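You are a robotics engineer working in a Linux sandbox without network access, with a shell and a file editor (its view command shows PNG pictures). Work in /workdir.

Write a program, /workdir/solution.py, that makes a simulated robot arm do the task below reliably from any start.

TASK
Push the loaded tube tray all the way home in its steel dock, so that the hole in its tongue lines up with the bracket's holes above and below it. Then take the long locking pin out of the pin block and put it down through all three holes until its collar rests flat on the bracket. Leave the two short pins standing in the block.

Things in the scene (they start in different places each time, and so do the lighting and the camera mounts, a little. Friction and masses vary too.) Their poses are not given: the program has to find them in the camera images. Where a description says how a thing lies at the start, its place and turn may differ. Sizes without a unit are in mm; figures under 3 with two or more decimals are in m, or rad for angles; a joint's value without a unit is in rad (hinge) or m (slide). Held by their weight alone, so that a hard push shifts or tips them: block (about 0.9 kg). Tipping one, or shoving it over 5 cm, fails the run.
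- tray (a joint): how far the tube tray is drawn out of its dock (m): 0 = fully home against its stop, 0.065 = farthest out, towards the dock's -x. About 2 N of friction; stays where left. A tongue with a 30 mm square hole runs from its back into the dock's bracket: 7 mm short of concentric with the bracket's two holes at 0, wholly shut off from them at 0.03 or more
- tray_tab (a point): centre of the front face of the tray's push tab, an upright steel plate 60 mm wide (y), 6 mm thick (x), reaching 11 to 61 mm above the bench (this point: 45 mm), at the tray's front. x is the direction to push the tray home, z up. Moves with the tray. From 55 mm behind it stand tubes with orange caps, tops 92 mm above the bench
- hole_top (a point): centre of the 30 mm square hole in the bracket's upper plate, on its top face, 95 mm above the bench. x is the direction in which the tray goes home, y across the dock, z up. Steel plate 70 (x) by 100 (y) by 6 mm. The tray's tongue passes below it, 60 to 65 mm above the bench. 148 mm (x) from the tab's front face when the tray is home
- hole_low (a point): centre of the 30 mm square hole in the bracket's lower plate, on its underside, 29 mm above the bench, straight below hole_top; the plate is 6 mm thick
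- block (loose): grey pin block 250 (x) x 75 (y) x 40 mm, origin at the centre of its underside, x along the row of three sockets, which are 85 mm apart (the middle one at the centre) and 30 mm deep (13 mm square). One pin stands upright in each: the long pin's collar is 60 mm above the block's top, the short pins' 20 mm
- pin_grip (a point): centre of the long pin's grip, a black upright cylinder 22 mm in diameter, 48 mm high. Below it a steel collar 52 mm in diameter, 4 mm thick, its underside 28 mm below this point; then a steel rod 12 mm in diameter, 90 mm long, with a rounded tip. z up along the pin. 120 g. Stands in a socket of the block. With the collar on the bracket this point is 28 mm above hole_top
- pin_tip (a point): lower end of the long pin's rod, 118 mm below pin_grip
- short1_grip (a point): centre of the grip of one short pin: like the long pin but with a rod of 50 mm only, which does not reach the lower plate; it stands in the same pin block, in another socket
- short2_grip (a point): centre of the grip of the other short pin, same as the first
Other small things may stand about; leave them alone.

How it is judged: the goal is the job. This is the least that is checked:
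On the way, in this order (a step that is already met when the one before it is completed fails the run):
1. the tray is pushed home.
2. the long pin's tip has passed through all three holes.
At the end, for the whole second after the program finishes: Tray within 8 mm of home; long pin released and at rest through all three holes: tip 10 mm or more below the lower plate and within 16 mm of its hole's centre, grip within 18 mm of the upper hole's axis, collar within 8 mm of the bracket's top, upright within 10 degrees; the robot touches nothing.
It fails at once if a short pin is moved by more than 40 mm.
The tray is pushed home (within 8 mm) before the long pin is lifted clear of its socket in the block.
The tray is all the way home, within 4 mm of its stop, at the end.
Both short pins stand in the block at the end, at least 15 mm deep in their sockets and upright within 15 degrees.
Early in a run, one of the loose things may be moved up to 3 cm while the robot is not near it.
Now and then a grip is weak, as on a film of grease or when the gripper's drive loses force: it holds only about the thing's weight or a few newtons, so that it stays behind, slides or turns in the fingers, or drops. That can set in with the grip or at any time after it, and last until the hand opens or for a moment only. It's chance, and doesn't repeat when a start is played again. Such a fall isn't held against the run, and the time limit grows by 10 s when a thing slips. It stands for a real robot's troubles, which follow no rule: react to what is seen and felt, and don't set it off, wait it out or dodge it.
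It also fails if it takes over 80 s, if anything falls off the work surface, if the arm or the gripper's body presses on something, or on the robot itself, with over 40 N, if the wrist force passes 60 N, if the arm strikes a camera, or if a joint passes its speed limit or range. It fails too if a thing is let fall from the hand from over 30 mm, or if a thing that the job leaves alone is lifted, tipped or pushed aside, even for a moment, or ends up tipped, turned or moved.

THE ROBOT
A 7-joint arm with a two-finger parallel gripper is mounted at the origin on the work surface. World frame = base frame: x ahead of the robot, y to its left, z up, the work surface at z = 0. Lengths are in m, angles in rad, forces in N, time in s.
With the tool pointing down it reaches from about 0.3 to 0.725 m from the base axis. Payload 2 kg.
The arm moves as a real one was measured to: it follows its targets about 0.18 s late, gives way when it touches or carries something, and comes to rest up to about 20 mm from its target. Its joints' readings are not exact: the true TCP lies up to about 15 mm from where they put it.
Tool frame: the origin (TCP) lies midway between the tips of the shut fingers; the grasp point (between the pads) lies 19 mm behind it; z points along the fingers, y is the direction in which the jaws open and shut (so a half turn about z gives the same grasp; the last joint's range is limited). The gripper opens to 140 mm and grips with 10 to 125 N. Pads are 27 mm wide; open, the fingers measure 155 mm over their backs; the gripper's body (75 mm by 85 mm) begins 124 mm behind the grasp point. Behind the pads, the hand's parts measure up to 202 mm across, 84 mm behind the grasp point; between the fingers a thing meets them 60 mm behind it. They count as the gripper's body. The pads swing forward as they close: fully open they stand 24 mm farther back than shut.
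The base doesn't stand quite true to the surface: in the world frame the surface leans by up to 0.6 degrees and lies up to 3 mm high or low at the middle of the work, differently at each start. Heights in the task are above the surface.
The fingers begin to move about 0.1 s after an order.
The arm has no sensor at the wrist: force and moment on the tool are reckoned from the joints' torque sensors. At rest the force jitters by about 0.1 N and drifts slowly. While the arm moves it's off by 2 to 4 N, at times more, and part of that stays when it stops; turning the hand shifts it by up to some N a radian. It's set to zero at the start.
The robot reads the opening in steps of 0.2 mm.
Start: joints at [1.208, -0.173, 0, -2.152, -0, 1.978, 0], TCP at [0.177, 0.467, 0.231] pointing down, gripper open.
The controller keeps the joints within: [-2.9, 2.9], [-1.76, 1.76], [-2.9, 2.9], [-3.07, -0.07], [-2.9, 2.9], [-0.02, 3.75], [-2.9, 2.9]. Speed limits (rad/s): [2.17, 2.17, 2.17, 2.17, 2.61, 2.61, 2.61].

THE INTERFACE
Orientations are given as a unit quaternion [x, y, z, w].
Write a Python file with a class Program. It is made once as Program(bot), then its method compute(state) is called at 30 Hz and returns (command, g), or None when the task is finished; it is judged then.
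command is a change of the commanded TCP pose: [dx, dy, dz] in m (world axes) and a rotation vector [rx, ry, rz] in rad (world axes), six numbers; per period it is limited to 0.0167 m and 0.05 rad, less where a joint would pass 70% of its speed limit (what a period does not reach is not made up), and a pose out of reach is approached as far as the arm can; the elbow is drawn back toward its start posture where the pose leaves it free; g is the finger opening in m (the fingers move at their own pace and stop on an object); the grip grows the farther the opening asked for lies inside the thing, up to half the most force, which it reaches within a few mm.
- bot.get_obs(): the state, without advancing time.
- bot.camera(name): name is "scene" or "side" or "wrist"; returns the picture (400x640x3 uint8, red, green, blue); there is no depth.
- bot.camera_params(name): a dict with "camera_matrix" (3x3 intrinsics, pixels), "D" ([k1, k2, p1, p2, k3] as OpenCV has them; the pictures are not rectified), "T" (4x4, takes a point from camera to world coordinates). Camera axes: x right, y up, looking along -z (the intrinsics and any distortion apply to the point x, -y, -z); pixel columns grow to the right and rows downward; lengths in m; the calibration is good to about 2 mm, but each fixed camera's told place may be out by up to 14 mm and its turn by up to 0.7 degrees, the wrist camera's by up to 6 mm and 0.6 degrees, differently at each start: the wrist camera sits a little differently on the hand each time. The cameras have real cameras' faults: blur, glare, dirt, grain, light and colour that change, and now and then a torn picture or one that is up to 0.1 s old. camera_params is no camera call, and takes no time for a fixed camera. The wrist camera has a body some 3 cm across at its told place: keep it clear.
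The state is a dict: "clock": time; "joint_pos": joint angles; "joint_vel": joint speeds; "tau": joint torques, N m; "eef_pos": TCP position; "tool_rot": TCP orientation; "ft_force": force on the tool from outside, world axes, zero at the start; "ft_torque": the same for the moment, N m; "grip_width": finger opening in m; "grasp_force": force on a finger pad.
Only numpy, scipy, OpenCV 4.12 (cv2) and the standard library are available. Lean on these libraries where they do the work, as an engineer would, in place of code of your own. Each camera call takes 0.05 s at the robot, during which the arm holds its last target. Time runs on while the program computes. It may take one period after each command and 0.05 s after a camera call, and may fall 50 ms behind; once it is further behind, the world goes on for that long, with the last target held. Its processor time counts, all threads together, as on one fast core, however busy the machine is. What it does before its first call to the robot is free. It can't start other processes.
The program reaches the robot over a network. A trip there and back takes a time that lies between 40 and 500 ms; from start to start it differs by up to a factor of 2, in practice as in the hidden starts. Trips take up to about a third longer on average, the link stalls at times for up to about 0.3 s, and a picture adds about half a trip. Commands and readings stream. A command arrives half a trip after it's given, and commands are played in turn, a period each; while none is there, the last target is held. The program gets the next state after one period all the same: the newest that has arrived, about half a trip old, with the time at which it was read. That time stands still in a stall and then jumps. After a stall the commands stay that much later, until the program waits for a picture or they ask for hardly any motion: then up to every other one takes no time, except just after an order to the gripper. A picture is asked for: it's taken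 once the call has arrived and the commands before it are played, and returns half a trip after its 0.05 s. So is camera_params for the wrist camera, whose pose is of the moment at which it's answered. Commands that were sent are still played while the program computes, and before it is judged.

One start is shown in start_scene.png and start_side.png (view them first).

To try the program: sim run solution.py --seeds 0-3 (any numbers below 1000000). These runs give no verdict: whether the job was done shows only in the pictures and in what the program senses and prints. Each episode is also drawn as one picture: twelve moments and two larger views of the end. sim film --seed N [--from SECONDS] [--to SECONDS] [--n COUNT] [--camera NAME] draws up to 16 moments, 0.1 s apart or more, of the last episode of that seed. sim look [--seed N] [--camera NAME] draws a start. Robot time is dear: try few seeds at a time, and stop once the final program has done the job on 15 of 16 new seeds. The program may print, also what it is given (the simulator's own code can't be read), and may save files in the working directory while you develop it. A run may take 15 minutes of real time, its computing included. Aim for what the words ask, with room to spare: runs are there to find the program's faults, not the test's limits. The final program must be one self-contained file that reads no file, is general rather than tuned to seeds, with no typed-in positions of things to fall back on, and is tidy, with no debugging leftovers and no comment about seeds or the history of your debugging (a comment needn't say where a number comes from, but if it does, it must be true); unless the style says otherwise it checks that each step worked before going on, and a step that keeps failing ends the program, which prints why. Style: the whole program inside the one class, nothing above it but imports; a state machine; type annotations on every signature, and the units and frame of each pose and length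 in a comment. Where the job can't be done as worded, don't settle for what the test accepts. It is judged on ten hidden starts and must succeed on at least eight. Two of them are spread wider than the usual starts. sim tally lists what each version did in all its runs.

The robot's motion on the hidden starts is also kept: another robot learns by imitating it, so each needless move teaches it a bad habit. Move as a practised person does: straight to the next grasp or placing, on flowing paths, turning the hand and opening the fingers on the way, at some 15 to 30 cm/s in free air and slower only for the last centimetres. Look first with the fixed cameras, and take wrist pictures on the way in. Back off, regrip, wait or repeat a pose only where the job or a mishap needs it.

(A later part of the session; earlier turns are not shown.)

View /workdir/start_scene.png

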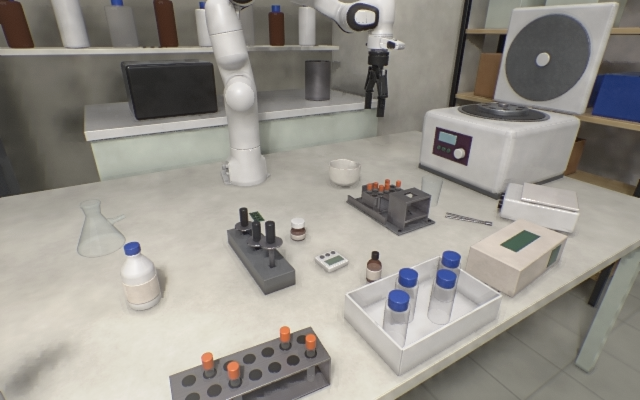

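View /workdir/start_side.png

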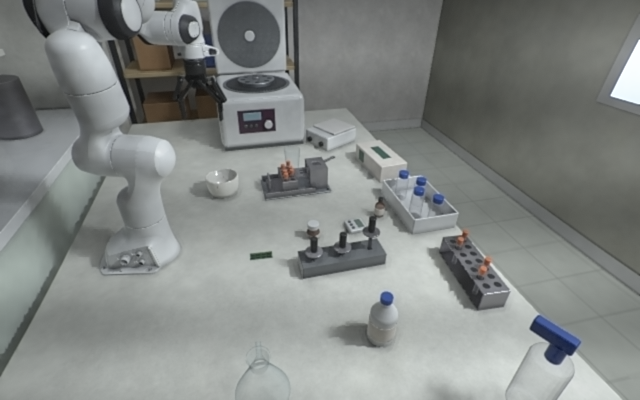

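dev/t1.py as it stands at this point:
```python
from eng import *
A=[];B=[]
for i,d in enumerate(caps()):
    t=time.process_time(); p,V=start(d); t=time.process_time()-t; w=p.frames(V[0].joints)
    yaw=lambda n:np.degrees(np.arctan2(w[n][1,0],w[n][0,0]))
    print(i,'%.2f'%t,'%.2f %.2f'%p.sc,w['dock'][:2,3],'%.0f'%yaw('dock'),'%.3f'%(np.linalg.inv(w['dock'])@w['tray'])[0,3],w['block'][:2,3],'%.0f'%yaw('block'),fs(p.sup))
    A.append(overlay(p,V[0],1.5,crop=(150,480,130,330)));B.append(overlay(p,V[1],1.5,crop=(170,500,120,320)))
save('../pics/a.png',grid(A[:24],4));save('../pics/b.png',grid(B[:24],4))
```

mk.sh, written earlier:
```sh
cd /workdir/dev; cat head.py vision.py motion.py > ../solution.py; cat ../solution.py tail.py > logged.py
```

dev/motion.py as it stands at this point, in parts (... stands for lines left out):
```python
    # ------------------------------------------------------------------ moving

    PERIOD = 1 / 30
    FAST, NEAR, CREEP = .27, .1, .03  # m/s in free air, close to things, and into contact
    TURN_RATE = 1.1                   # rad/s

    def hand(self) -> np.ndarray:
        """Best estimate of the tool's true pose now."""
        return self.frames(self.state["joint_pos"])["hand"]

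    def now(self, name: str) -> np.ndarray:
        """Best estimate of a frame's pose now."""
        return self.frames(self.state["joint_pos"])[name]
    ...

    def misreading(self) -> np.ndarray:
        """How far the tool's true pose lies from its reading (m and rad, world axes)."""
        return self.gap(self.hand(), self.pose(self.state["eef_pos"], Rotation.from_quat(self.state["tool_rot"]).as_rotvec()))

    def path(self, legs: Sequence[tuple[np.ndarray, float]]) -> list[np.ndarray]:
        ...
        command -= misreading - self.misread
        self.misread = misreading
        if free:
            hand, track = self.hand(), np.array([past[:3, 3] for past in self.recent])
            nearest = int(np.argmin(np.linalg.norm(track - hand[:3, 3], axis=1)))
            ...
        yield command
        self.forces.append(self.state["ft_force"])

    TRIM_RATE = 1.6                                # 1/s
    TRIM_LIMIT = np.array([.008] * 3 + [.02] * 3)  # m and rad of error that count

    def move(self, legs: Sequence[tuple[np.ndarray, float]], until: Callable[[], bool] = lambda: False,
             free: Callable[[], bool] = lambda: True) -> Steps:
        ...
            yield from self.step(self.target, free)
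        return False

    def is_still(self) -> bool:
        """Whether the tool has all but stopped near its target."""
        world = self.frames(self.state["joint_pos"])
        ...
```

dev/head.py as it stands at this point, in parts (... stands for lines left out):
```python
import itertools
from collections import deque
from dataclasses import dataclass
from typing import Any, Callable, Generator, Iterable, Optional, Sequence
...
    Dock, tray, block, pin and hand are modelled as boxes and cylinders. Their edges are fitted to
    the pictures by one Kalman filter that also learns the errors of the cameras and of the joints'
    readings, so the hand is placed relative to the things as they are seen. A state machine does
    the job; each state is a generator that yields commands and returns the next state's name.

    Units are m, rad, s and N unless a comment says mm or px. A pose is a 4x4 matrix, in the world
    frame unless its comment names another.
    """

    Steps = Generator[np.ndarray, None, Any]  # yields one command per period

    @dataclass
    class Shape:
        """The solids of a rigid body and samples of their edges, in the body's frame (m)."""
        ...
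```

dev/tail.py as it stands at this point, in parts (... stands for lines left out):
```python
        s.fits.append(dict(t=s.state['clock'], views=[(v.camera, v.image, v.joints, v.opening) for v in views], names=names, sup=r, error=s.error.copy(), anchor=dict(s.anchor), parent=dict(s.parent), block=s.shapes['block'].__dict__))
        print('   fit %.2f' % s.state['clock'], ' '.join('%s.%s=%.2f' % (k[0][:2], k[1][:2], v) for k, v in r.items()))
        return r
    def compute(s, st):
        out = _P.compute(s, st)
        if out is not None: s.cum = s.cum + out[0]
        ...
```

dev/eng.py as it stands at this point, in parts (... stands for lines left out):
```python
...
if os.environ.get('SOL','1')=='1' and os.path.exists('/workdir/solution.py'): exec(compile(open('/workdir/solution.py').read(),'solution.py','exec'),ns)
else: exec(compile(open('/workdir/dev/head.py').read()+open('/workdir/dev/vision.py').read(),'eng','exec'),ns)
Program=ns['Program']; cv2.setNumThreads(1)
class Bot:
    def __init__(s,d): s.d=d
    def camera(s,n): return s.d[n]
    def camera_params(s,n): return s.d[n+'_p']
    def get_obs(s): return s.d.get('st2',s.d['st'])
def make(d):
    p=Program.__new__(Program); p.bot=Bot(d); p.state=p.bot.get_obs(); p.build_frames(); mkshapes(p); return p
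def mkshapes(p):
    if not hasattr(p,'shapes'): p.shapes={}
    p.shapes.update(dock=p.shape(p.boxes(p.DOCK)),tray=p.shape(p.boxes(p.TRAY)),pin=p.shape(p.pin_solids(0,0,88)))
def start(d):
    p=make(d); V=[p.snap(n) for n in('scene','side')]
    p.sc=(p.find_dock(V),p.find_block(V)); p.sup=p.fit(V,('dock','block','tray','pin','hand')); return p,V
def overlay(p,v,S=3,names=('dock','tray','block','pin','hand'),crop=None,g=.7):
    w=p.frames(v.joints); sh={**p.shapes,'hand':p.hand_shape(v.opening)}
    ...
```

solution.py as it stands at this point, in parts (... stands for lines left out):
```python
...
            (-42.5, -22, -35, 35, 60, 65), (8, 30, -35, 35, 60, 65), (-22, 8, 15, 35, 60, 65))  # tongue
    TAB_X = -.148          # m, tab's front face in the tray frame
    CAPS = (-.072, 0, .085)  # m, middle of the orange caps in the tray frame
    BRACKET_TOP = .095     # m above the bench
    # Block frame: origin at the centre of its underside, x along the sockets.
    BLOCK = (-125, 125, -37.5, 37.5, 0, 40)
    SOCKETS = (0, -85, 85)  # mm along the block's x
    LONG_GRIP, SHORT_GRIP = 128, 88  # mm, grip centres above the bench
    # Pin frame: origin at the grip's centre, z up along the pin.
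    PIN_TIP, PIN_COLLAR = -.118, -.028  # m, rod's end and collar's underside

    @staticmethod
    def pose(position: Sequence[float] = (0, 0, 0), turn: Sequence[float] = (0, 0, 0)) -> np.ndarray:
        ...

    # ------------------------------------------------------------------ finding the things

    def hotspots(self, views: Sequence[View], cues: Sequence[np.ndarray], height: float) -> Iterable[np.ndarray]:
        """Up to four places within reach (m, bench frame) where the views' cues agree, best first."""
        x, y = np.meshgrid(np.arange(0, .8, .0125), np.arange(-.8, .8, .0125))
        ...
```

```bash
cd /workdir/dev; python3 - <<'E'
s=open('vision.py').read()
i=s.index("    def hotspots(")
s=s[:i]+'''    def hotspots(self, views: Sequence[View], cues: Sequence[np.ndarray], heights: Sequence[float],
                 size: float) -> Iterable[np.ndarray]:
        """Up to four points within reach where the views' cues agree, best first (m, bench frame).

        The cues are pooled over about size (m) at each of the heights (m above the bench).
        """
        world = self.frames(views[0].joints)
        x, y = np.meshgrid(np.arange(.1, .8, .0125), np.arange(-.65, .65, .0125))
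        grid = np.stack([np.dstack([x, y, np.full_like(x, height)]) for height in heights])
        score = (np.abs(np.hypot(grid[..., 0], grid[..., 1]) - .52) < .26).astype(np.float32)
        grid -= self.anchor["bench"][:3, 3]
        for view, cue in zip(views, cues):
            pixels = self.project(view.camera, world, self.carry(world["bench"], grid))[0].astype(np.float32)
            for layer, pixel in zip(score, pixels.reshape(*score.shape, 2)):
                seen = cv2.remap(cv2.blur(cue, (3, 3)), pixel, None, cv2.INTER_LINEAR)
                layer *= cv2.GaussianBlur(seen, (0, 0), size / .0125)
        for _ in range(4):
            spot = grid.reshape(-1, 3)[np.argmax(score)]
            score[np.linalg.norm(grid - spot, axis=-1) < .03 + 2 * size] = 0
            yield spot

    def slide(self, views: Sequence[View], names: Sequence[str], span: float, slack: int,
              screens: Optional[dict[str, Shape]] = None) -> tuple[float, np.ndarray]:
        """The best fit of the named bodies when slid over the bench by up to span, and that slide (m).

        Each view may disagree by slack px. The screens are other bodies that may hide them.
        """
        world = self.frames(views[0].joints)
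        shapes = {**(screens or {}), **{name: self.shapes[name] for name in names}}
        steps = np.linspace(-span, span, 41)
        slides = np.dstack(np.meshgrid(steps, steps, 0)).reshape(-1, 3)
        total = np.zeros(len(slides))
        for view in views:
            rate = self.project(view.camera, world, world[names[0]][:3, 3])[1][0]
            shift = np.rint(slides @ rate.T).astype(int)
            radius = int(np.abs(shift).max()) + slack
            score = self.match(view, [self.edges(view, world, name, shapes) for name in names], radius, 1)
            score = .9 * cv2.dilate(score, np.ones((2 * slack + 1,) * 2)) + .1 * score
            total += score[shift[:, 1] + radius, shift[:, 0] + radius] / len(views)
        return float(total.max()), slides[np.argmax(total)]

    def search(self, views: Sequence[View], names: Sequence[str], put: Callable[[np.ndarray, float, float], None],
               spots: Iterable[np.ndarray], yaws: np.ndarray, options: Sequence[float], span: float, sure: float) -> float:
        """Places bodies where they fit best, and returns how well they fit.

        put(spot, yaw, option) places them at a spot (m, bench frame). Within span (m) of each spot
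        every yaw is tried, then the best one's neighbours with every option, until a fit is sure.
        """
        def attempt(spot: np.ndarray, yaw: float, option: float) -> tuple:
            put(spot, yaw, option)
            score, slide = self.slide(views, names, span, 4)
            return score, spot + slide, yaw, option

        found, near = [], (yaws[1] - yaws[0]) * np.array([-.5, 0, .5])
        for spot in spots:
            _, spot, yaw, _ = max((attempt(spot, yaw, options[0]) for yaw in yaws), key=lambda fit: fit[0])
            found += [attempt(spot, yaw + turn, option) for turn in near for option in options]
            best = max(found, key=lambda fit: fit[0])
            if best[0] > sure:
                break
        put(*best[1:])
        return best[0]

    def outline(self, view: View, shapes: dict[str, Shape]) -> np.ndarray:
        """The convex outline (px) of some bodies in a view."""
        world = self.frames(view.joints)
        points = np.vstack([self.carry(world[name], shape.point) for name, shape in shapes.items()])
        return cv2.convexHull(self.project(view.camera, world, points)[0].astype(np.int32))

    @staticmethod
    def darkness(view: View, width: int) -> np.ndarray:
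        """Per pixel, how much darker (0 to 1) than its surroundings a thing under width px across is."""
        grey = cv2.blur(view.image.astype(np.float32).mean(2), (3, 3))
        return 1 - (grey + 1) / (cv2.morphologyEx(grey, cv2.MORPH_CLOSE, np.ones((width, width))) + 1)

    def find_dock(self, views: Sequence[View]) -> bool:
        """Places dock and tray, looking near the orange caps."""
        def put(caps: np.ndarray, yaw: float, drawn: float) -> None:
            self.place("dock", "bench", self.pose(caps, (0, 0, yaw)) @ self.pose((drawn, 0, 0) - np.array(self.CAPS)),
                       (.02, .02, 0, 0, 0, .05))
            self.place("tray", "dock", self.pose((-drawn, 0, 0)), (.005, 0, 0, 0, 0, 0))

        cues = []
        for view in views:
            red, green, blue = cv2.split(view.image / view.image[::4, ::4].mean((0, 1)).astype(np.float32))
            cues.append(np.clip(np.minimum(red - green, red - blue) / (red + .2) - .1, .002, .2))
        return self.search(views, ("dock", "tray"), put, self.hotspots(views, cues, self.CAPS[2:], .03),
                           np.radians(np.arange(-96, 97, 8)), (.05, .062, .038), .06, .28) > .2

    def find_block(self, views: Sequence[View], known: bool) -> bool:
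        """Places block and long pin: near where they were known to be, else at dark things beside the dock."""
        def put(middle: np.ndarray, yaw: float, socket: float) -> None:
            self.shapes["block"] = self.blocks[socket]
            self.socket = self.pose((socket / 1000, 0, self.LONG_GRIP / 1000))
            self.place("block", "bench", self.pose(middle * (1, 1, 0), (0, 0, yaw)), (.02, .02, 0, 0, 0, .05))
            self.pin_in_socket()

        names, sure = ("block", "pin"), .37
        if known:
            last = np.linalg.inv(self.now("bench")) @ self.now("block")
            yaws = np.arctan2(last[1, 0], last[0, 0]) + np.radians([-14, -7, 0, 7, 14])
            if self.search(views, names, put, [last[:3, 3]], yaws, self.SOCKETS, .04, sure) > sure:
                return True
        dock = {name: self.shapes[name] for name in ("dock", "tray")}
        cues = [cv2.fillConvexPoly(np.clip(self.darkness(view, 45) - .15, 0, .3), self.outline(view, dock), 0)
                for view in views]
        return self.search(views, names, put, self.hotspots(views, cues, [.03], .03),
                           np.radians(np.arange(-90, 90, 7.5)), self.SOCKETS, .11, sure) > .27

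    def pin_in_socket(self) -> None:
        self.place("pin", "block", self.socket, (.001, .001, 0, .01, .01, 0))

    def pin_in_bracket(self) -> None:
        self.place("pin", "dock", self.pose(self.SEAT), (.004, .004, .003, .02, .02, 0))

    def find_pin(self, views: Sequence[View]) -> bool:
        """Places the long pin when it is not in the hand: in the bracket, in its socket, or fallen."""
        def put(grip: np.ndarray, yaw: float, lean: float) -> None:
            self.place("pin", "bench", self.pose(grip, (0, 0, yaw)) @ self.pose(turn=(0, lean, 0)),
                       (.01, .01, .01, .15, .15, 0))

        def rate(home: Callable[[], None]) -> float:
            home()
            return self.slide(views, ["pin"], .006, 1, {**self.shapes, **hand})[0]

        hand = {"hand": self.hand_shape(views[0].opening)}
        homes = {home: rate(home) for home in (self.pin_in_bracket, self.pin_in_socket)}
        home = max(homes, key=homes.get)
        print("homes", list(homes.values()))
        if homes[home] < .33:
            cues = []  # small dark things that were not there before the pin was grasped
            for view, before in zip(views, self.before):
                cue = self.darkness(view, 21) - cv2.dilate(self.darkness(before, 21), np.ones((3, 3)))
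                cues.append(cv2.fillConvexPoly(np.clip(cue, .01, 1), self.outline(view, hand), .01))
            fallen = self.search(views, ["pin"], put, self.hotspots(views, cues, np.arange(.032, .16, .02), .008),
                                 np.radians(np.arange(0, 360, 15)), np.radians([77, 100, 57, 37, 15]), .02, .4)
            print("fallen", fallen)
            if fallen > max(homes[home] + .1, .3):
                return True
        home()
        return homes[home] > .22

'''
s=s.replace("""    # Block frame""","""    # The pin's grip when seated (m, dock frame): midway between the bracket's and the tongue's holes.
    SEAT = (-.0035, 0, .123)
    # Block frame""").replace("    BRACKET_TOP = .095     # m above the bench\n","").replace("    PIN_TIP, PIN_COLLAR = -.118, -.028  # m, rod's end and collar's underside\n","")
s=s.replace("    # Pin frame: origin at the grip's centre, z up along the pin.\n","    # Pin frame: origin at the grip's centre, z along the pin away from its tip.\n")
open('vision.py','w').write(s)

s=open('motion.py').read()
i=s.index("    def is_still(")
s=s[:i]+'''    def jacobian(self, world: dict[str, np.ndarray]) -> np.ndarray:
        """The tool's velocity (m/s, rad/s, world axes) per unit speed of each joint."""
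        axes, places = np.array([world[name][:3, 2:].T for name in self.JOINTS]).transpose(1, 0, 2)
        return np.c_[np.cross(axes, world["hand"][:3, 3] - places), axes].T

    def is_still(self) -> bool:
        """Whether the tool has all but stopped near its target."""
        world = self.frames(self.state["joint_pos"])
        speed = np.linalg.norm(self.jacobian(world)[:3] @ self.state["joint_vel"])
        return bool(speed < .03 and np.linalg.norm(self.gap(self.target, world["hand"])[:3]) < .025)

    def can_follow(self, poses: Sequence[np.ndarray]) -> bool:
        """Whether the arm can take the tool from here through the poses, clear of its joints' limits."""
        joints = self.state["joint_pos"]
        for pose in poses:
            for _ in range(40):
                world = self.frames(joints)
                error, jacobian = self.gap(pose, world["hand"]), self.jacobian(world)
                if np.abs(error).max() < .005:
                    break
                inverse = jacobian.T @ np.linalg.inv(jacobian @ jacobian.T + 1e-4 * np.eye(6))
                settle = .1 * (np.eye(7) - inverse @ jacobian) @ (self.posture - joints)
                joints = joints + inverse @ error / max(1, np.abs(error * ([20] * 3 + [5] * 3)).max()) + settle
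                if (joints < self.JOINT_RANGE[0]).any() or (joints > self.JOINT_RANGE[1]).any():
                    return False
            else:
                return False
        return True

    def rebase(self) -> None:
        """Takes the tool's resting pose as the target, so that the next path starts from where it is."""
        self.target, self.misread = self.now("hand"), self.misreading()
        self.recent = deque([self.target], 18)

    def force(self, periods: int = 3) -> np.ndarray:
        """Force on the tool (N, world axes) over the last periods; it has an offset, so use its changes."""
        return np.mean(list(self.forces)[-periods:], 0)

    def look(self, cameras: Sequence[str]) -> Steps:
        """Lets the arm come to rest and returns the cameras' views."""
        yield from self.hold(self.is_still, 1)
        self.place("hand", self.JOINTS[-1], self.anchor["hand"], [.001] * 3 + [.002] * 3)
        return [self.snap(camera) for camera in cameras]

    # ------------------------------------------------------------------ planning the pin's way

    AIR = .19          # m, TCP height that clears the dock and the pins
    STANDOFF = .062    # m from the grasp back along the fingers, where the hand looks at the pin
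    HOVER = .128       # m above its seat, where the pin clears the bracket even if it has slid in the fingers
    OPEN = .056        # m, opening round the pin's grip

    def at_height(self, pose: np.ndarray, height: float) -> np.ndarray:
        """A pose moved straight up to at least a height (m)."""
        return self.shifted(pose, (0, 0, max(0, height - pose[2, 3])))

    def grasp_pose(self, slant: float, jaws: np.ndarray) -> np.ndarray:
        """Tool pose on the pin's grip, 9 mm clear of the collar.

        The jaws close across the pin, as nearly as they can along jaws (world axes); the fingers
        point along the pin, turned downwards by slant (rad).
        """
        pin = self.now("pin")
        axis = pin[:3, 2]
        y = jaws - axis * (jaws @ axis)
        y /= np.linalg.norm(y)
        below = np.cross(y, axis)
        z = -np.cos(slant) * axis - np.sin(slant) * np.sign(below[2]) * below
        grasp = self.pose(pin[:3, 3] + (.019 * np.cos(slant) + .0135 * np.sin(slant) - .015) * axis + .019 * z)
        grasp[:3, :3] = np.c_[np.cross(y, z), y, z]
        return grasp

    def seat_pose(self, hand: np.ndarray, spin: float = 0) -> np.ndarray:
        """Tool pose that seats the pin if held as from the tool pose hand, spun about the hole (rad)."""
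        dock, pin = self.now("dock"), self.now("pin")
        upright = self.pose(turn=Rotation.align_vectors([dock[:3, 2]], [pin[:3, 2]])[0].as_rotvec())
        return self.pose(self.carry(dock, self.SEAT), spin * dock[:3, 2]) @ upright @ self.pose(-pin[:3, 3]) @ hand

    def plan_grasp(self) -> bool:
        """Chooses slant, jaws and spin. A lying pin is taken at a slant and seated at the same slant."""
        axis = self.now("pin")[:3, 2]
        lean = np.arccos(axis[2])
        self.slant, self.jaws, self.spin = 0., self.target[:3, 1], 0.
        if lean < .25 and self.target[2, 2] < -.95:
            return True
        level = np.cross(axis, (0, 0, 1)) if lean >= .25 else self.target[:3, 1]
        slants = sorted((slant for slant in np.radians([0, 15, 27, 38, 50, 62]) if -.1 < lean - slant < 1),
                        key=lambda slant: abs(slant - lean / 2))
        for self.slant, self.jaws in itertools.product(slants, sorted((level, -level), key=lambda y: -y @ self.jaws)):
            grasp = self.grasp_pose(self.slant, self.jaws)
            hover = grasp @ self.pose((0, 0, -self.STANDOFF))
            fetch = [self.at_height(hover, self.AIR), hover, grasp, self.at_height(grasp, self.AIR)]
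            if not self.can_follow(fetch):
                continue
            for self.spin in np.radians([0, 30, -30, 60, -60, 90, -90, 120, -120, 150, -150]):
                seat = self.seat_pose(grasp, self.spin)
                if self.can_follow([*fetch, self.shifted(seat, (0, 0, self.HOVER)), seat]):
                    return True
        return False

    # ------------------------------------------------------------------ state machine

    FIXED = ("side", "scene")
    ALL = (*FIXED, "wrist")
    TRIES = 4

    def __init__(self, bot: Any) -> None:
        cv2.setNumThreads(1)
        self.bot = bot
        self.shapes = {"dock": self.shape(self.boxes(self.DOCK)), "tray": self.shape(self.boxes(self.TRAY)),
                       "pin": self.shape(self.pin_solids(0, 0, 88))}
        self.blocks = {socket: self.block_shape(socket) for socket in self.SOCKETS}
        self.state = bot.get_obs()
        self.posture = self.state["joint_pos"]   # rad, towards which the controller draws the elbow
        self.opening = self.state["grip_width"]  # m, asked of the fingers
        self.forces = deque([self.state["ft_force"]], 12)
        self.way_out = []    # legs that the next move starts with
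        self.before = None   # fixed cameras' views from before the first grasp
        self.trouble = ""
        self.build_frames()
        self.rebase()
        self.machine = self.run()

    def compute(self, state: dict[str, Any]) -> Optional[tuple[np.ndarray, float]]:
        self.state = state
        command = next(self.machine, None)
        return None if command is None else (command, self.opening)

    def run(self) -> Steps:
        """Runs the states in turn, until one returns None or has been entered too often."""
        state, visits = self.survey, Counter()
        while state:
            visits[state] += 1
            if visits[state] > self.TRIES:
                print(f"Giving up: step '{state.__name__}' keeps failing. Last trouble: {self.trouble}.")
                return
            print(f"{self.state['clock']:.2f} {state.__name__}")
            state = yield from state()

    def mishap(self, trouble: str, remedy: State) -> State:
        """Reports what went wrong and passes on the state that deals with it."""
        self.trouble = trouble
        print(f"{self.state['clock']:.1f} s: {trouble}")
        return remedy

    def drawn(self) -> float:
        """How far the tray is drawn out (m)."""
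        return float(-(np.linalg.inv(self.now("dock")) @ self.now("tray"))[0, 3])

    def has_lost_pin(self) -> bool:
        return self.state["grip_width"] < .014

    def survey(self) -> Steps:
        """Finds dock and block with the fixed cameras."""
        views = yield from self.look(self.FIXED)
        if not (self.find_dock(views) and self.find_block(views, known=False)):
            return self.mishap("dock or block not found", self.survey)
        self.fit(views, ("dock", "block", "tray", "pin", "hand"))
        self.rebase()
        return self.push

    def push(self) -> Steps:
        """Comes down in front of the tab with shut fingers and pushes until the stop is felt."""
        dock, start, idle = self.now("dock"), -self.drawn() - .03, self.force()

        def at(x: float, z: float) -> np.ndarray:
            """Tool pose with the fingers' front x beyond the homed tab's face and their tips z above the bench (m)."""
            return dock @ self.pose((self.TAB_X - .0135 + x, 0, z), (np.pi, 0, 0))

        def short() -> float:
            return float(self.gap(at(0, 0), self.now("hand"))[:3] @ dock[:3, 0])

        def on_the_way() -> bool:
            return short() > .018 or self.now("hand")[2, 3] > .07

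        def resisted() -> bool:
            nonlocal idle
            if on_the_way() and abs((self.force() - idle)[2]) < 6:
                idle = idle + .1 * (self.force() - idle)
            return (idle - self.force()) @ dock[:3, 0] > 7 or (self.force() - idle)[2] > 12

        self.opening = 0.
        over = at(start, self.AIR)
        back = self.gap(self.target, over)[:3] * (1, 1, 0)
        over = self.shifted(over, back * .07 / max(np.linalg.norm(back), .07))
        felt = yield from self.move([(over, self.FAST), (at(start, .11), self.FAST), (at(start, .036), .18),
                                     (at(-.004, .036), self.NEAR), (at(.05, .036), self.CREEP)], resisted, on_the_way)
        print("push", felt, short(), self.force() - idle)
        clear = min(-short(), 0) - .02
        self.way_out = [(at(clear + .012, max(.04, self.now("hand")[2, 3])), .15), (at(clear, .12), self.FAST)]
        if not felt or on_the_way():
            yield from self.move([*self.way_out, (at(clear, self.AIR), self.FAST)], free=lambda: False)
            self.way_out = []
            return self.mishap("the tray's stop was not felt where it should be", self.recheck_tray)
        self.place("tray", "dock", np.eye(4), (.004, 0, 0, 0, 0, 0))
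        return self.reach

    def recheck_tray(self) -> Steps:
        """Looks again after a push that went wrong."""
        views = yield from self.look(self.ALL)
        self.loosen("tray", (.03, 0, 0, 0, 0, 0))
        self.fit(views, ("dock", "hand", "tray"))
        self.rebase()
        return self.push if self.drawn() > .003 else self.reach

    def reach(self) -> Steps:
        """Goes to just short of the pin, opening the fingers on the way, and looks closely."""
        if not self.plan_grasp():
            print("Giving up: the pin lies where the arm cannot grasp it.")
            return None
        hover = self.grasp_pose(self.slant, self.jaws) @ self.pose((0, 0, -self.STANDOFF))
        legs, self.way_out = self.way_out, []
        start = legs[-1][0] if legs else self.target
        if np.linalg.norm(self.gap(hover, start)[:2]) > .05:
            ahead = self.gap(hover, start)[:3] * (.25, .25, 0) * bool(legs)
            legs.append((self.at_height(self.shifted(start, ahead), self.AIR), self.FAST))
            if hover[2, 3] < self.AIR - .03:
                legs.append((self.at_height(hover, self.AIR), self.FAST))

        def is_clear() -> bool:
            if self.now("hand")[2, 3] > .11:
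                self.opening = self.OPEN
            return self.opening > 0

        yield from self.move([*legs, (hover, self.FAST)], free=is_clear)
        views = yield from self.look(self.ALL)
        if self.before is None:
            found = self.find_block(views[:2], known=True)
        else:
            found = self.find_pin(views[:2])
        if not found:
            self.rebase()
            return self.mishap("the long pin is not to be seen", self.reach)
        self.fit(views, ("dock", "hand", "block", "tray", "pin"))
        self.rebase()
        print("drawn", self.drawn())
        if self.drawn() > .004:
            return self.mishap("the tray is not home", self.push)
        self.before = self.before or views[:2]
        return self.grasp if self.is_lined_up() else self.mishap("the pin is not where it was", self.reach)

    def is_lined_up(self) -> bool:
        """Whether the hand can go straight on to the planned grasp."""
        miss = self.gap(self.grasp_pose(self.slant, self.jaws), self.target)
        off_axis = np.linalg.norm(np.cross(miss[:3], self.target[:3, 2]))
        return bool(off_axis < .05 and np.linalg.norm(miss[:3]) < .13 and np.linalg.norm(miss[3:]) < .3)

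    def grasp(self) -> Steps:
        """Comes down round the grip and closes on it."""
        grasp, idle = self.grasp_pose(self.slant, self.jaws), self.force()
        above = grasp @ self.pose((0, 0, -.045))
        blocked = yield from self.move([(above, self.NEAR), (grasp, self.NEAR)],
                                       lambda: (idle - self.force()) @ grasp[:3, 2] > 8)
        if not blocked:
            yield from self.hold(lambda: np.linalg.norm(self.gap(grasp, self.now("hand"))[:3]) < .006, .6, free=True)
            self.opening = 0.
            yield from self.hold(lambda: self.state["grasp_force"] > 20 or self.has_lost_pin(), .9)
            print("grip", self.state["grip_width"], self.state["grasp_force"], self.gap(grasp, self.now("hand")))
        if blocked or self.has_lost_pin() or self.state["grip_width"] > .026:
            yield from self.let_go()
            yield from self.move([(grasp @ self.pose((0, 0, -self.STANDOFF)), .15)])
            return self.mishap("the fingers missed the pin's grip", self.recover)
        return self.transfer

    def let_go(self) -> Steps:
        """Opens the fingers; returns whether they have left the grip."""
        self.opening = self.OPEN
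        return (yield from self.hold(lambda: self.state["grip_width"] > .028, 1))

    def transfer(self) -> Steps:
        """Draws the pin up and carries it over the bracket's hole."""
        def is_weak() -> bool:
            """Whether the grip has lost its force while the pin can still be left where it was."""
            return self.state["grasp_force"] < 12 and self.target[2, 3] < start[2, 3] + .025

        self.rebase()
        start, pin, standing = self.target, self.now("pin"), self.parent["pin"] == "block"
        # Closing has centred the pin between the pads and laid it flat against them.
        x, _, z = self.carry(np.linalg.inv(start), pin[:3, 3])
        axis = start[:3, :3].T @ pin[:3, 2]
        self.place("pin", "hand", self.pose((x, 0, z), (0, np.arctan2(axis[0], axis[2]), 0)), [0] * 6)
        hover = self.shifted(self.seat_pose(start, self.spin), (0, 0, self.HOVER))
        top = self.at_height(start, hover[2, 3] + .01 if self.slant < .3 else self.AIR)
        lift = self.shifted(start, .03 * (pin[:3, 2] if standing else np.array([0, 0, 1])))
        if not (yield from self.move([(lift, .08), (top, self.FAST), (hover, self.FAST)],
                                     lambda: self.has_lost_pin() or is_weak())):
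            return self.aim
        if self.has_lost_pin():
            return self.mishap("the pin slipped out of the fingers", self.recover)
        yield from self.move([(start, self.NEAR)], free=lambda: False)
        yield from self.let_go()
        if standing:
            self.pin_in_socket()
            self.opening = 0.
            yield from self.hold(lambda: self.state["grip_width"] < .024 and self.state["grasp_force"] > 20, 1)
            return self.mishap("the grip was weak and has been taken anew", self.transfer)
        yield from self.move([(start @ self.pose((0, 0, -self.STANDOFF)), .15)])
        return self.mishap("the grip was weak", self.recover)

    def aim(self) -> Steps:
        """Sees how the pin hangs in the fingers and where it is over the hole."""
        views = yield from self.look(self.ALL)
        if self.has_lost_pin():
            return self.mishap("the pin slipped out of the fingers", self.recover)
        self.loosen("pin", (.004, .0005, .012, .005, .07, 0))
        self.fit(views, ("dock", "hand", "pin", "tray"))
        print("held", self.error[-6:])
        self.rebase()
        return self.insert

    def insert(self) -> Steps:
        """Lowers the pin through the holes until its collar is felt on the bracket."""
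        seat, idle = self.seat_pose(self.target), self.force()

        def above() -> float:
            return float(self.now("hand")[2, 3] - seat[2, 3])

        def has_stopped() -> bool:
            nonlocal idle
            if above() > .012 and (self.force() - idle)[2] < 2.5:
                idle = idle + .1 * (self.force() - idle)
            return (self.force() - idle)[2] > 5 or self.has_lost_pin()

        entry = np.clip(above() - .012, .105, self.HOVER)
        legs = [(entry, .06), (.075, .07), (.005, self.NEAR), (-.035, self.CREEP)]
        felt = yield from self.move([(self.shifted(seat, (0, 0, z)), speed) for z, speed in legs],
                                    has_stopped, lambda: above() > .012)
        print("insert", felt, above(), self.force() - idle)
        if self.has_lost_pin():
            return self.mishap("the pin slipped out of the fingers", self.recover)
        if felt and above() < .022:
            return self.release
        yield from self.move([(self.shifted(seat, (0, 0, self.HOVER)), .15)], self.has_lost_pin, lambda: False)
        return self.mishap("the collar was not felt on the bracket", self.aim)

    def release(self) -> Steps:
        """Takes the load off the pin, lets go, and draws the hand back."""
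        yield from self.move([(self.now("hand"), self.NEAR)], free=lambda: False)
        if not (yield from self.let_go()):
            return self.mishap("the fingers did not open", self.release)
        yield from self.move([(self.target @ self.pose((0, 0, -.075)), .2)])
        return self.inspect

    def recover(self) -> Steps:
        """Clears the view after the pin has been lost."""
        self.opening = self.OPEN
        if self.target[2, 3] < self.AIR - .03:
            yield from self.move([(self.at_height(self.target, self.AIR), .2)])
        return self.inspect

    def inspect(self) -> Steps:
        """Finds the pin: the job is done if it sits in the bracket, else it is fetched again."""
        views = yield from self.look(self.FIXED)
        if not self.find_pin(views):
            self.rebase()
            return self.mishap("the long pin is not to be seen", self.inspect)
        self.fit(views, ("dock", "hand", "block", "tray", "pin"))
        self.rebase()
        pin = np.linalg.inv(self.now("dock")) @ self.now("pin")
        print("pin", pin[:3, 3], pin[:3, 2], self.drawn())
        if np.abs(pin[:2, 3]).max() < .014 and abs(pin[2, 3] - self.SEAT[2]) < .005 and pin[2, 2] > .99:
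            print(f"Done: the pin is seated, and the tray is seen {1000 * abs(self.drawn()):.1f} mm from its stop.")
            return None
        return self.grasp if self.parent["pin"] == "block" and self.is_lined_up() else self.reach
'''
s=s.replace('''    def hand(self) -> np.ndarray:
        """Best estimate of the tool's true pose now."""
        return self.frames(self.state["joint_pos"])["hand"]

''','').replace("self.hand()",'self.now("hand")')
t='''    TRIM_RATE = 1.6                                # 1/s
    TRIM_LIMIT = np.array([.008] * 3 + [.02] * 3)  # m and rad of error that count
'''
s=s.replace(t+"\n","").replace("    TURN_RATE = 1.1                   # rad/s\n","    TURN_RATE = 1.1                   # rad/s\n"+t+"""    JOINT_RANGE = ((-2.7, -1.6, -2.7, -2.9, -2.7, .2, -2.7), (2.7, 1.6, 2.7, -.7, 2.7, 3.55, 2.7))  # rad, with margins
""").replace(".27, .1, .03",".27, .1, .04")
open('motion.py','w').write(s)
s=open('head.py').read()
s=s.replace("import deque","import Counter, deque").replace("  # yields one command per period\n","  # yields one command per period\n    State = Callable[[], Steps]\n").replace("the next state's name","the next state")
open('head.py','w').write(s)
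s=open('tail.py').read()
s=s.replace("s.hand()","s.now('hand')")
s=s.replace("    def compute(s","""    def search(s, *a):
        r = _P.search(s, *a); print('   search', a[1], '%.2f' % r); return r
    def compute(s""")
open('tail.py','w').write(s)
s=open('eng.py').read()
s=s.replace("p=Program.__new__(Program); p.bot=Bot(d); p.state=p.bot.get_obs(); p.build_frames(); mkshapes(p); return p","return P2(Bot(d))").replace("p.sc=(p.find_dock(V),p.find_block(V))","p.find_dock(V);p.find_block(V,False); p.sc=tuple(p.scs)")
s=s.replace("class Bot:","""class P2(Program):
    scs=()
    def search(s,*a):
        r=Program.search(s,*a); s.scs+=(r,); return r
class Bot:""")
open('eng.py','w').write(s)
E
sh mk.sh; export OMP_NUM_THREADS=1 OPENBLAS_NUM_THREADS=1; python3 t1.py; cd ..;  sim run dev/logged.py --seeds 0-3
```

```text
0 0.90 0.37 0.47 [ 0.6807 -0.1089] 15 -0.049 [0.5784 0.2891] -15 sc.do=0.45 sc.bl=0.56 sc.tr=0.45 sc.pi=0.58 sc.ha=0.63 si.do=0.44 si.bl=0.56 si.tr=0.34 si.pi=0.45 si.ha=0.34
1 0.84 0.33 0.41 [0.5952 0.255 ] -17 -0.059 [ 0.488  -0.0964] 26 sc.do=0.36 sc.bl=0.57 sc.tr=0.35 sc.pi=0.47 sc.ha=0.59 si.do=0.49 si.bl=0.55 si.tr=0.35 si.pi=0.43 si.ha=0.37
2 0.90 0.39 0.51 [0.6355 0.2651] -14 -0.061 [ 0.5422 -0.1776] -29 sc.do=0.40 sc.bl=0.55 sc.tr=0.38 sc.pi=0.45 sc.ha=0.62 si.do=0.50 si.bl=0.66 si.tr=0.44 si.pi=0.58 si.ha=0.40
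3 1.67 0.37 0.41 [ 0.6755 -0.228 ] -7 -0.062 [0.5867 0.2207] -28 sc.do=0.41 sc.bl=0.49 sc.tr=0.42 sc.pi=0.49 sc.ha=0.58 si.do=0.42 si.bl=0.51 si.tr=0.38 si.pi=0.48 si.ha=0.39
4 0.95 0.44 0.39 [ 0.6055 -0.2015] 3 -0.044 [0.6457 0.0915] -6 sc.do=0.41 sc.bl=0.50 sc.tr=0.35 sc.pi=0.57 sc.ha=0.55 si.do=0.50 si.bl=0.55 si.tr=0.51 si.pi=0.46 si.ha=0.36
5 0.86 0.35 0.45 [0.6411 0.2436] -15 -0.058 [ 0.5085 -0.0939] 15 sc.do=0.40 sc.bl=0.60 sc.tr=0.40 sc.pi=0.40 sc.ha=0.58 si.do=0.48 si.bl=0.55 si.tr=0.36 si.pi=0.48 si.ha=0.28
6 0.83 0.37 0.45 [0.5407 0.2371] -4 -0.042 [ 0.5402 -0.1201] -4 sc.do=0.40 sc.bl=0.55 sc.tr=0.43 sc.pi=0.49 sc.ha=0.57 si.do=0.55 si.bl=0.53 si.tr=0.31 si.pi=0.44 si.ha=0.35
7 0.94 0.36 0.47 [0.654  0.2589] 9 -0.049 [ 0.5836 -0.2635] -12 sc.do=0.46 sc.bl=0.63 sc.tr=0.37 sc.pi=0.48 sc.ha=0.64 si.do=0.52 si.bl=0.55 si.tr=0.32 si.pi=0.57 si.ha=0.43
8 0.85 0.40 0.46 [ 0.5666 -0.2474] -10 -0.053 [0.4691 0.2296] 28 sc.do=0.49 sc.bl=0.61 sc.tr=0.50 sc.pi=0.57 sc.ha=0.62 si.do=0.45 si.bl=0.50 si.tr=0.37 si.pi=0.49 si.ha=0.40
9 0.89 0.35 0.42 [ 0.688  -0.1331] 9 -0.062 [0.6464 0.1501] -5 sc.do=0.39 sc.bl=0.47 sc.tr=0.38 sc.pi=0.48 sc.ha=0.64 si.do=0.38 si.bl=0.51 si.tr=0.36 si.pi=0.59 si.ha=0.33
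10 0.89 0.35 0.42 [0.641  0.2043] -12 -0.046 [ 0.5608 -0.2317] 13 sc.do=0.42 sc.bl=0.55 sc.tr=0.46 sc.pi=0.50 sc.ha=0.63 si.do=0.51 si.bl=0.54 si.tr=0.29 si.pi=0.44 si.ha=0.32
11 0.88 0.40 0.40 [ 0.6512 -0.216 ] -11 -0.061 [0.613  0.2542] -3 sc.do=0.57 sc.bl=0.57 sc.tr=0.43 sc.pi=0.56 sc.ha=0.62 si.do=0.47 si.bl=0.54 si.tr=0.34 si.pi=0.51 si.ha=0.42
12 1.54 0.36 0.41 [0.6294 0.2238] -16 -0.052 [ 0.4368 -0.2563] -3 sc.do=0.40 sc.bl=0.59 sc.tr=0.42 sc.pi=0.54 sc.ha=0.55 si.do=0.48 si.bl=0.65 si.tr=0.26 si.pi=0.50 si.ha=0.37
13 0.85 0.38 0.44 [ 0.6397 -0.0826] -9 -0.064 [0.6088 0.2825] -2 sc.do=0.41 sc.bl=0.58 sc.tr=0.39 sc.pi=0.61 sc.ha=0.62 si.do=0.44 si.bl=0.50 si.tr=0.52 si.pi=0.49 si.ha=0.36
14 0.86 0.38 0.45 [ 0.7084 -0.0547] 13 -0.050 [0.5318 0.2334] 22 sc.do=0.42 sc.bl=0.53 sc.tr=0.33 sc.pi=0.58 sc.ha=0.64 si.do=0.43 si.bl=0.53 si.tr=0.35 si.pi=0.51 si.ha=0.43
15 0.90 0.38 0.51 [0.6423 0.3105] -16 -0.050 [ 0.5377 -0.3344] -4 sc.do=0.45 sc.bl=0.56 sc.tr=0.41 sc.pi=0.40 sc.ha=0.66 si.do=0.43 si.bl=0.58 si.tr=0.23 si.pi=0.54 si.ha=0.36
16 0.81 0.42 0.42 [ 0.674 -0.172] -5 -0.051 [0.459  0.3041] 21 sc.do=0.44 sc.bl=0.55 sc.tr=0.39 sc.pi=0.63 sc.ha=0.64 si.do=0.50 si.bl=0.53 si.tr=0.37 si.pi=0.51 si.ha=0.45
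17 0.85 0.32 0.49 [0.6815 0.2294] -4 -0.053 [ 0.4754 -0.2425] 3 sc.do=0.36 sc.bl=0.54 sc.tr=0.39 sc.pi=0.57 sc.ha=0.61 si.do=0.44 si.bl=0.58 si.tr=0.22 si.pi=0.57 si.ha=0.41
18 0.87 0.41 0.44 [ 0.6135 -0.3239] -15 -0.059 [0.6146 0.2641] -8 sc.do=0.53 sc.bl=0.52 sc.tr=0.42 sc.pi=0.55 sc.ha=0.61 si.do=0.49 si.bl=0.55 si.tr=0.41 si.pi=0.47 si.ha=0.36
19 0.81 0.43 0.46 [ 0.6456 -0.2863] -15 -0.058 [0.4562 0.2307] -12 sc.do=0.51 sc.bl=0.61 sc.tr=0.45 sc.pi=0.48 sc.ha=0.64 si.do=0.50 si.bl=0.54 si.tr=0.43 si.pi=0.49 si.ha=0.45
20 0.79 0.39 0.41 [0.6224 0.2357] -14 -0.049 [ 0.4813 -0.1049] -30 sc.do=0.42 sc.bl=0.49 sc.tr=0.43 sc.pi=0.25 sc.ha=0.61 si.do=0.53 si.bl=0.54 si.tr=0.27 si.pi=0.49 si.ha=0.38
21 0.85 0.41 0.43 [ 0.6098 -0.2089] 1 -0.050 [0.5171 0.0861] -5 sc.do=0.42 sc.bl=0.53 sc.tr=0.35 sc.pi=0.42 sc.ha=0.63 si.do=0.47 si.bl=0.52 si.tr=0.36 si.pi=0.51 si.ha=0.45
22 0.86 0.37 0.52 [ 0.6772 -0.1401] 5 -0.038 [0.4985 0.2284] 27 sc.do=0.40 sc.bl=0.65 sc.tr=0.36 sc.pi=0.52 sc.ha=0.53 si.do=0.45 si.bl=0.58 si.tr=0.41 si.pi=0.48 si.ha=0.45
23 0.85 0.37 0.52 [0.6179 0.1672] -13 -0.050 [ 0.5508 -0.2712] -21 sc.do=0.42 sc.bl=0.59 sc.tr=0.41 sc.pi=0.52 sc.ha=0.67 si.do=0.49 si.bl=0.69 si.tr=0.31 si.pi=0.53 si.ha=0.37
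seed 0: ran (22.09 s, 1.26 s of it while the program computed)
  peaks (forces smoothed over 0.04 s; joint_speed as a share of its limit): {'wrist_N': 14.92, 'joint_speed': 0.34}
  printed:
    0.07 survey
       search ('dock', 'tray') 0.33
       search ('block', 'pin') 0.42
       fit 0.59 si.do=0.49 si.bl=0.54 si.tr=0.34 si.pi=0.43 si.ha=0.37 sc.do=0.37 sc.bl=0.58 sc.tr=0.35 sc.pi=0.48 sc.ha=0.59
    0.59 push
    push True -0.003951545987748473 [-7.0398  1.6721  2.0767]
    5.87 reach
       search ('block', 'pin') 0.48
       fit 9.63 si.do=0.45 si.ha=0.39 si.bl=0.57 si.tr=0.37 si.pi=0.41 sc.do=0.38 sc.ha=0.54 sc.bl=0.58 sc.tr=0.45 sc.pi=0.60 wr.do=0.53 wr.ha=0.53 wr.bl=0.61 wr.tr=0.30 wr.pi=0.49
    drawn 0.00046842026052384966
    9.63 grasp
    grip 0.019722 61.83651872444898 [-0.0033  0.0017 -0.0002  0.0048 -0.0085 -0.0008]
    11.60 transfer
    14.18 aim
       fit 15.26 si.do=0.52 si.ha=0.50 si.pi=0.31 si.tr=0.37 sc.do=0.38 sc.ha=0.55 sc.pi=0.52 sc.tr=0.46 wr.do=0.53 wr.ha=0.40 wr.pi=0.52 wr.tr=0.41
    held [-0.0002 -0.0002  0.0002  0.0003  0.0237  0.    ]
    15.26 insert
    insert True 0.0001015725597280498 [-3.7315  0.0678  5.9368]
    17.82 release
    19.75 inspect
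    homes [0.35554109513759613, 0.07254177518188953]
       fit 20.62 si.do=0.52 si.ha=0.53 si.bl=0.58 si.tr=0.37 si.pi=0.26 sc.do=0.36 sc.ha=0.56 sc.bl=0.59 sc.tr=0.42 sc.pi=0.30
    pin [-0.0026 -0.001   0.123 ] [ 0.0001 -0.0006  1.    ] 0.0003945150619599769
    Done: the pin is seated, and the tray is seen 0.4 mm from its stop.
    tag 1.2559
seed 1: ran (22.37 s, 1.28 s of it while the program computed)
  peaks (forces smoothed over 0.04 s; joint_speed as a share of its limit): {'wrist_N': 14.91, 'joint_speed': 0.34}
  printed:
    0.07 survey
       search ('dock', 'tray') 0.37
       search ('block', 'pin') 0.47
       fit 0.54 si.do=0.44 si.bl=0.56 si.tr=0.34 si.pi=0.45 si.ha=0.34 sc.do=0.44 sc.bl=0.56 sc.tr=0.45 sc.pi=0.58 sc.ha=0.63
    0.54 push
    push True 0.0013881507565269905 [-7.7212 -0.296   2.9949]
    6.39 reach
       search ('block', 'pin') 0.50
       fit 10.28 si.do=0.43 si.ha=0.51 si.bl=0.56 si.tr=0.40 si.pi=0.50 sc.do=0.44 sc.ha=0.57 sc.bl=0.59 sc.tr=0.44 sc.pi=0.60 wr.do=0.14 wr.ha=0.41 wr.bl=0.05 wr.tr=0.00 wr.pi=0.00
    drawn -0.0014633150591403243
    10.28 grasp
    grip 0.019549 61.90219587817751 [-0.0033 -0.0017 -0.0022  0.0048 -0.011  -0.0013]
    12.07 transfer
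    14.97 aim
       fit 16.03 si.do=0.41 si.ha=0.51 si.pi=0.58 si.tr=0.39 sc.do=0.44 sc.ha=0.53 sc.pi=0.56 sc.tr=0.44 wr.do=0.29 wr.ha=0.44 wr.pi=0.26 wr.tr=0.09
    held [-0.0006  0.      0.0014  0.0001  0.016   0.    ]
    16.03 insert
    insert True 0.0007287564360390214 [-0.7358 -1.1198  5.8494]
    18.38 release
    20.15 inspect
    homes [0.43902571499347687, -0.062153711915016174]
       fit 20.91 si.do=0.43 si.ha=0.56 si.bl=0.58 si.tr=0.41 si.pi=0.26 sc.do=0.42 sc.ha=0.54 sc.bl=0.65 sc.tr=0.44 sc.pi=0.46
    pin [-0.003   0.0006  0.1213] [0.003  0.0022 1.    ] -0.0013310282471247215
    Done: the pin is seated, and the tray is seen 1.3 mm from its stop.
    tag 1.2661
seed 2: ran (21.92 s, 1.32 s of it while the program computed)
  peaks (forces smoothed over 0.04 s; joint_speed as a share of its limit): {'wrist_N': 11.87, 'joint_speed': 0.32}
  printed:
    0.04 survey
       search ('dock', 'tray') 0.39
       search ('block', 'pin') 0.51
       fit 0.43 si.do=0.50 si.bl=0.66 si.tr=0.44 si.pi=0.58 si.ha=0.40 sc.do=0.40 sc.bl=0.54 sc.tr=0.38 sc.pi=0.45 sc.ha=0.62
    0.43 push
    push True -0.0012532894424667608 [-7.3019  0.2698  2.809 ]
    5.52 reach
       search ('block', 'pin') 0.53
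       fit 9.28 si.do=0.48 si.ha=0.53 si.bl=0.66 si.tr=0.35 si.pi=0.58 sc.do=0.40 sc.ha=0.50 sc.bl=0.57 sc.tr=0.40 sc.pi=0.42 wr.do=0.46 wr.ha=0.65 wr.bl=0.65 wr.tr=0.52 wr.pi=0.43
    drawn 0.0005198217929216487
    9.28 grasp
    grip 0.019376 62.46850423514843 [-0.0038  0.0009 -0.0016  0.0008 -0.0091  0.0004]
    11.28 transfer
    14.18 aim
       fit 15.44 si.do=0.49 si.ha=0.51 si.pi=0.34 si.tr=0.37 sc.do=0.40 sc.ha=0.55 sc.pi=0.31 sc.tr=0.41 wr.do=0.45 wr.ha=0.56 wr.pi=0.50 wr.tr=0.44
    held [-0.001  -0.0001 -0.0027  0.0001  0.0269  0.    ]
    15.44 insert
    insert True -0.0008983671941825422 [-0.9007  0.1139  5.0536]
    17.76 release
    19.62 inspect
    homes [0.39702144265174866, 0.056927503435872495]
       fit 20.48 si.do=0.47 si.ha=0.51 si.bl=0.69 si.tr=0.37 si.pi=0.51 sc.do=0.39 sc.ha=0.56 sc.bl=0.52 sc.tr=0.40 sc.pi=0.49
    pin [-0.0023 -0.0001  0.1216] [0.0005 0.0004 1.    ] 0.0008037072909093945
    Done: the pin is seated, and the tray is seen 0.8 mm from its stop.
    tag 1.2716
seed 3: ran (23.22 s, 1.38 s of it while the program computed)
  peaks (forces smoothed over 0.04 s; joint_speed as a share of its limit): {'wrist_N': 15.71, 'joint_speed': 0.35}
  printed:
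    0.09 survey
       search ('dock', 'tray') 0.44
       search ('block', 'pin') 0.39
       fit 0.73 si.do=0.50 si.bl=0.55 si.tr=0.51 si.pi=0.46 si.ha=0.36 sc.do=0.41 sc.bl=0.50 sc.tr=0.35 sc.pi=0.57 sc.ha=0.55
    0.73 push
    push True -0.00284569124239707 [-7.2594  0.5746  5.2249]
    6.85 reach
       search ('block', 'pin') 0.41
       fit 10.72 si.do=0.51 si.ha=0.53 si.bl=0.54 si.tr=0.46 si.pi=0.45 sc.do=0.43 sc.ha=0.61 sc.bl=0.49 sc.tr=0.28 sc.pi=0.57 wr.do=0.29 wr.ha=0.54 wr.bl=0.46 wr.tr=0.21 wr.pi=0.48
    drawn 0.0012757643175862476
    10.72 grasp
    grip 0.019376 62.002491876482964 [-0.0024 -0.0013 -0.0024 -0.0047 -0.0124 -0.0002]
    12.73 transfer
    15.10 aim
       fit 16.45 si.do=0.51 si.ha=0.53 si.pi=0.54 si.tr=0.46 sc.do=0.43 sc.ha=0.52 sc.pi=0.57 sc.tr=0.34 wr.do=0.41 wr.ha=0.52 wr.pi=0.60 wr.tr=0.40
    held [ 0.0003 -0.0002 -0.0016 -0.0013  0.0161  0.    ]
    16.45 insert
    insert True -0.000877285134752076 [-0.7625  1.66    5.9379]
    18.90 release
    20.77 inspect
    homes [0.4077899158000946, -0.05098913237452507]
       fit 21.73 si.do=0.50 si.ha=0.52 si.bl=0.58 si.tr=0.46 si.pi=0.43 sc.do=0.42 sc.ha=0.53 sc.bl=0.52 sc.tr=0.36 sc.pi=0.34
    pin [-0.0014 -0.0004  0.1213] [0.0003 0.0002 1.    ] 0.001175437142828084
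    Done: the pin is seated, and the tray is seen 1.2 mm from its stop.
    tag 1.2692
seed 0 drawn, picture: /workdir/pics/film_32_0.png
seed 1 drawn, picture: /workdir/pics/film_32_1.png
seed 2 drawn, picture: /workdir/pics/film_32_2.png
seed 3 drawn, picture: /workdir/pics/film_32_3.png
4 run
```

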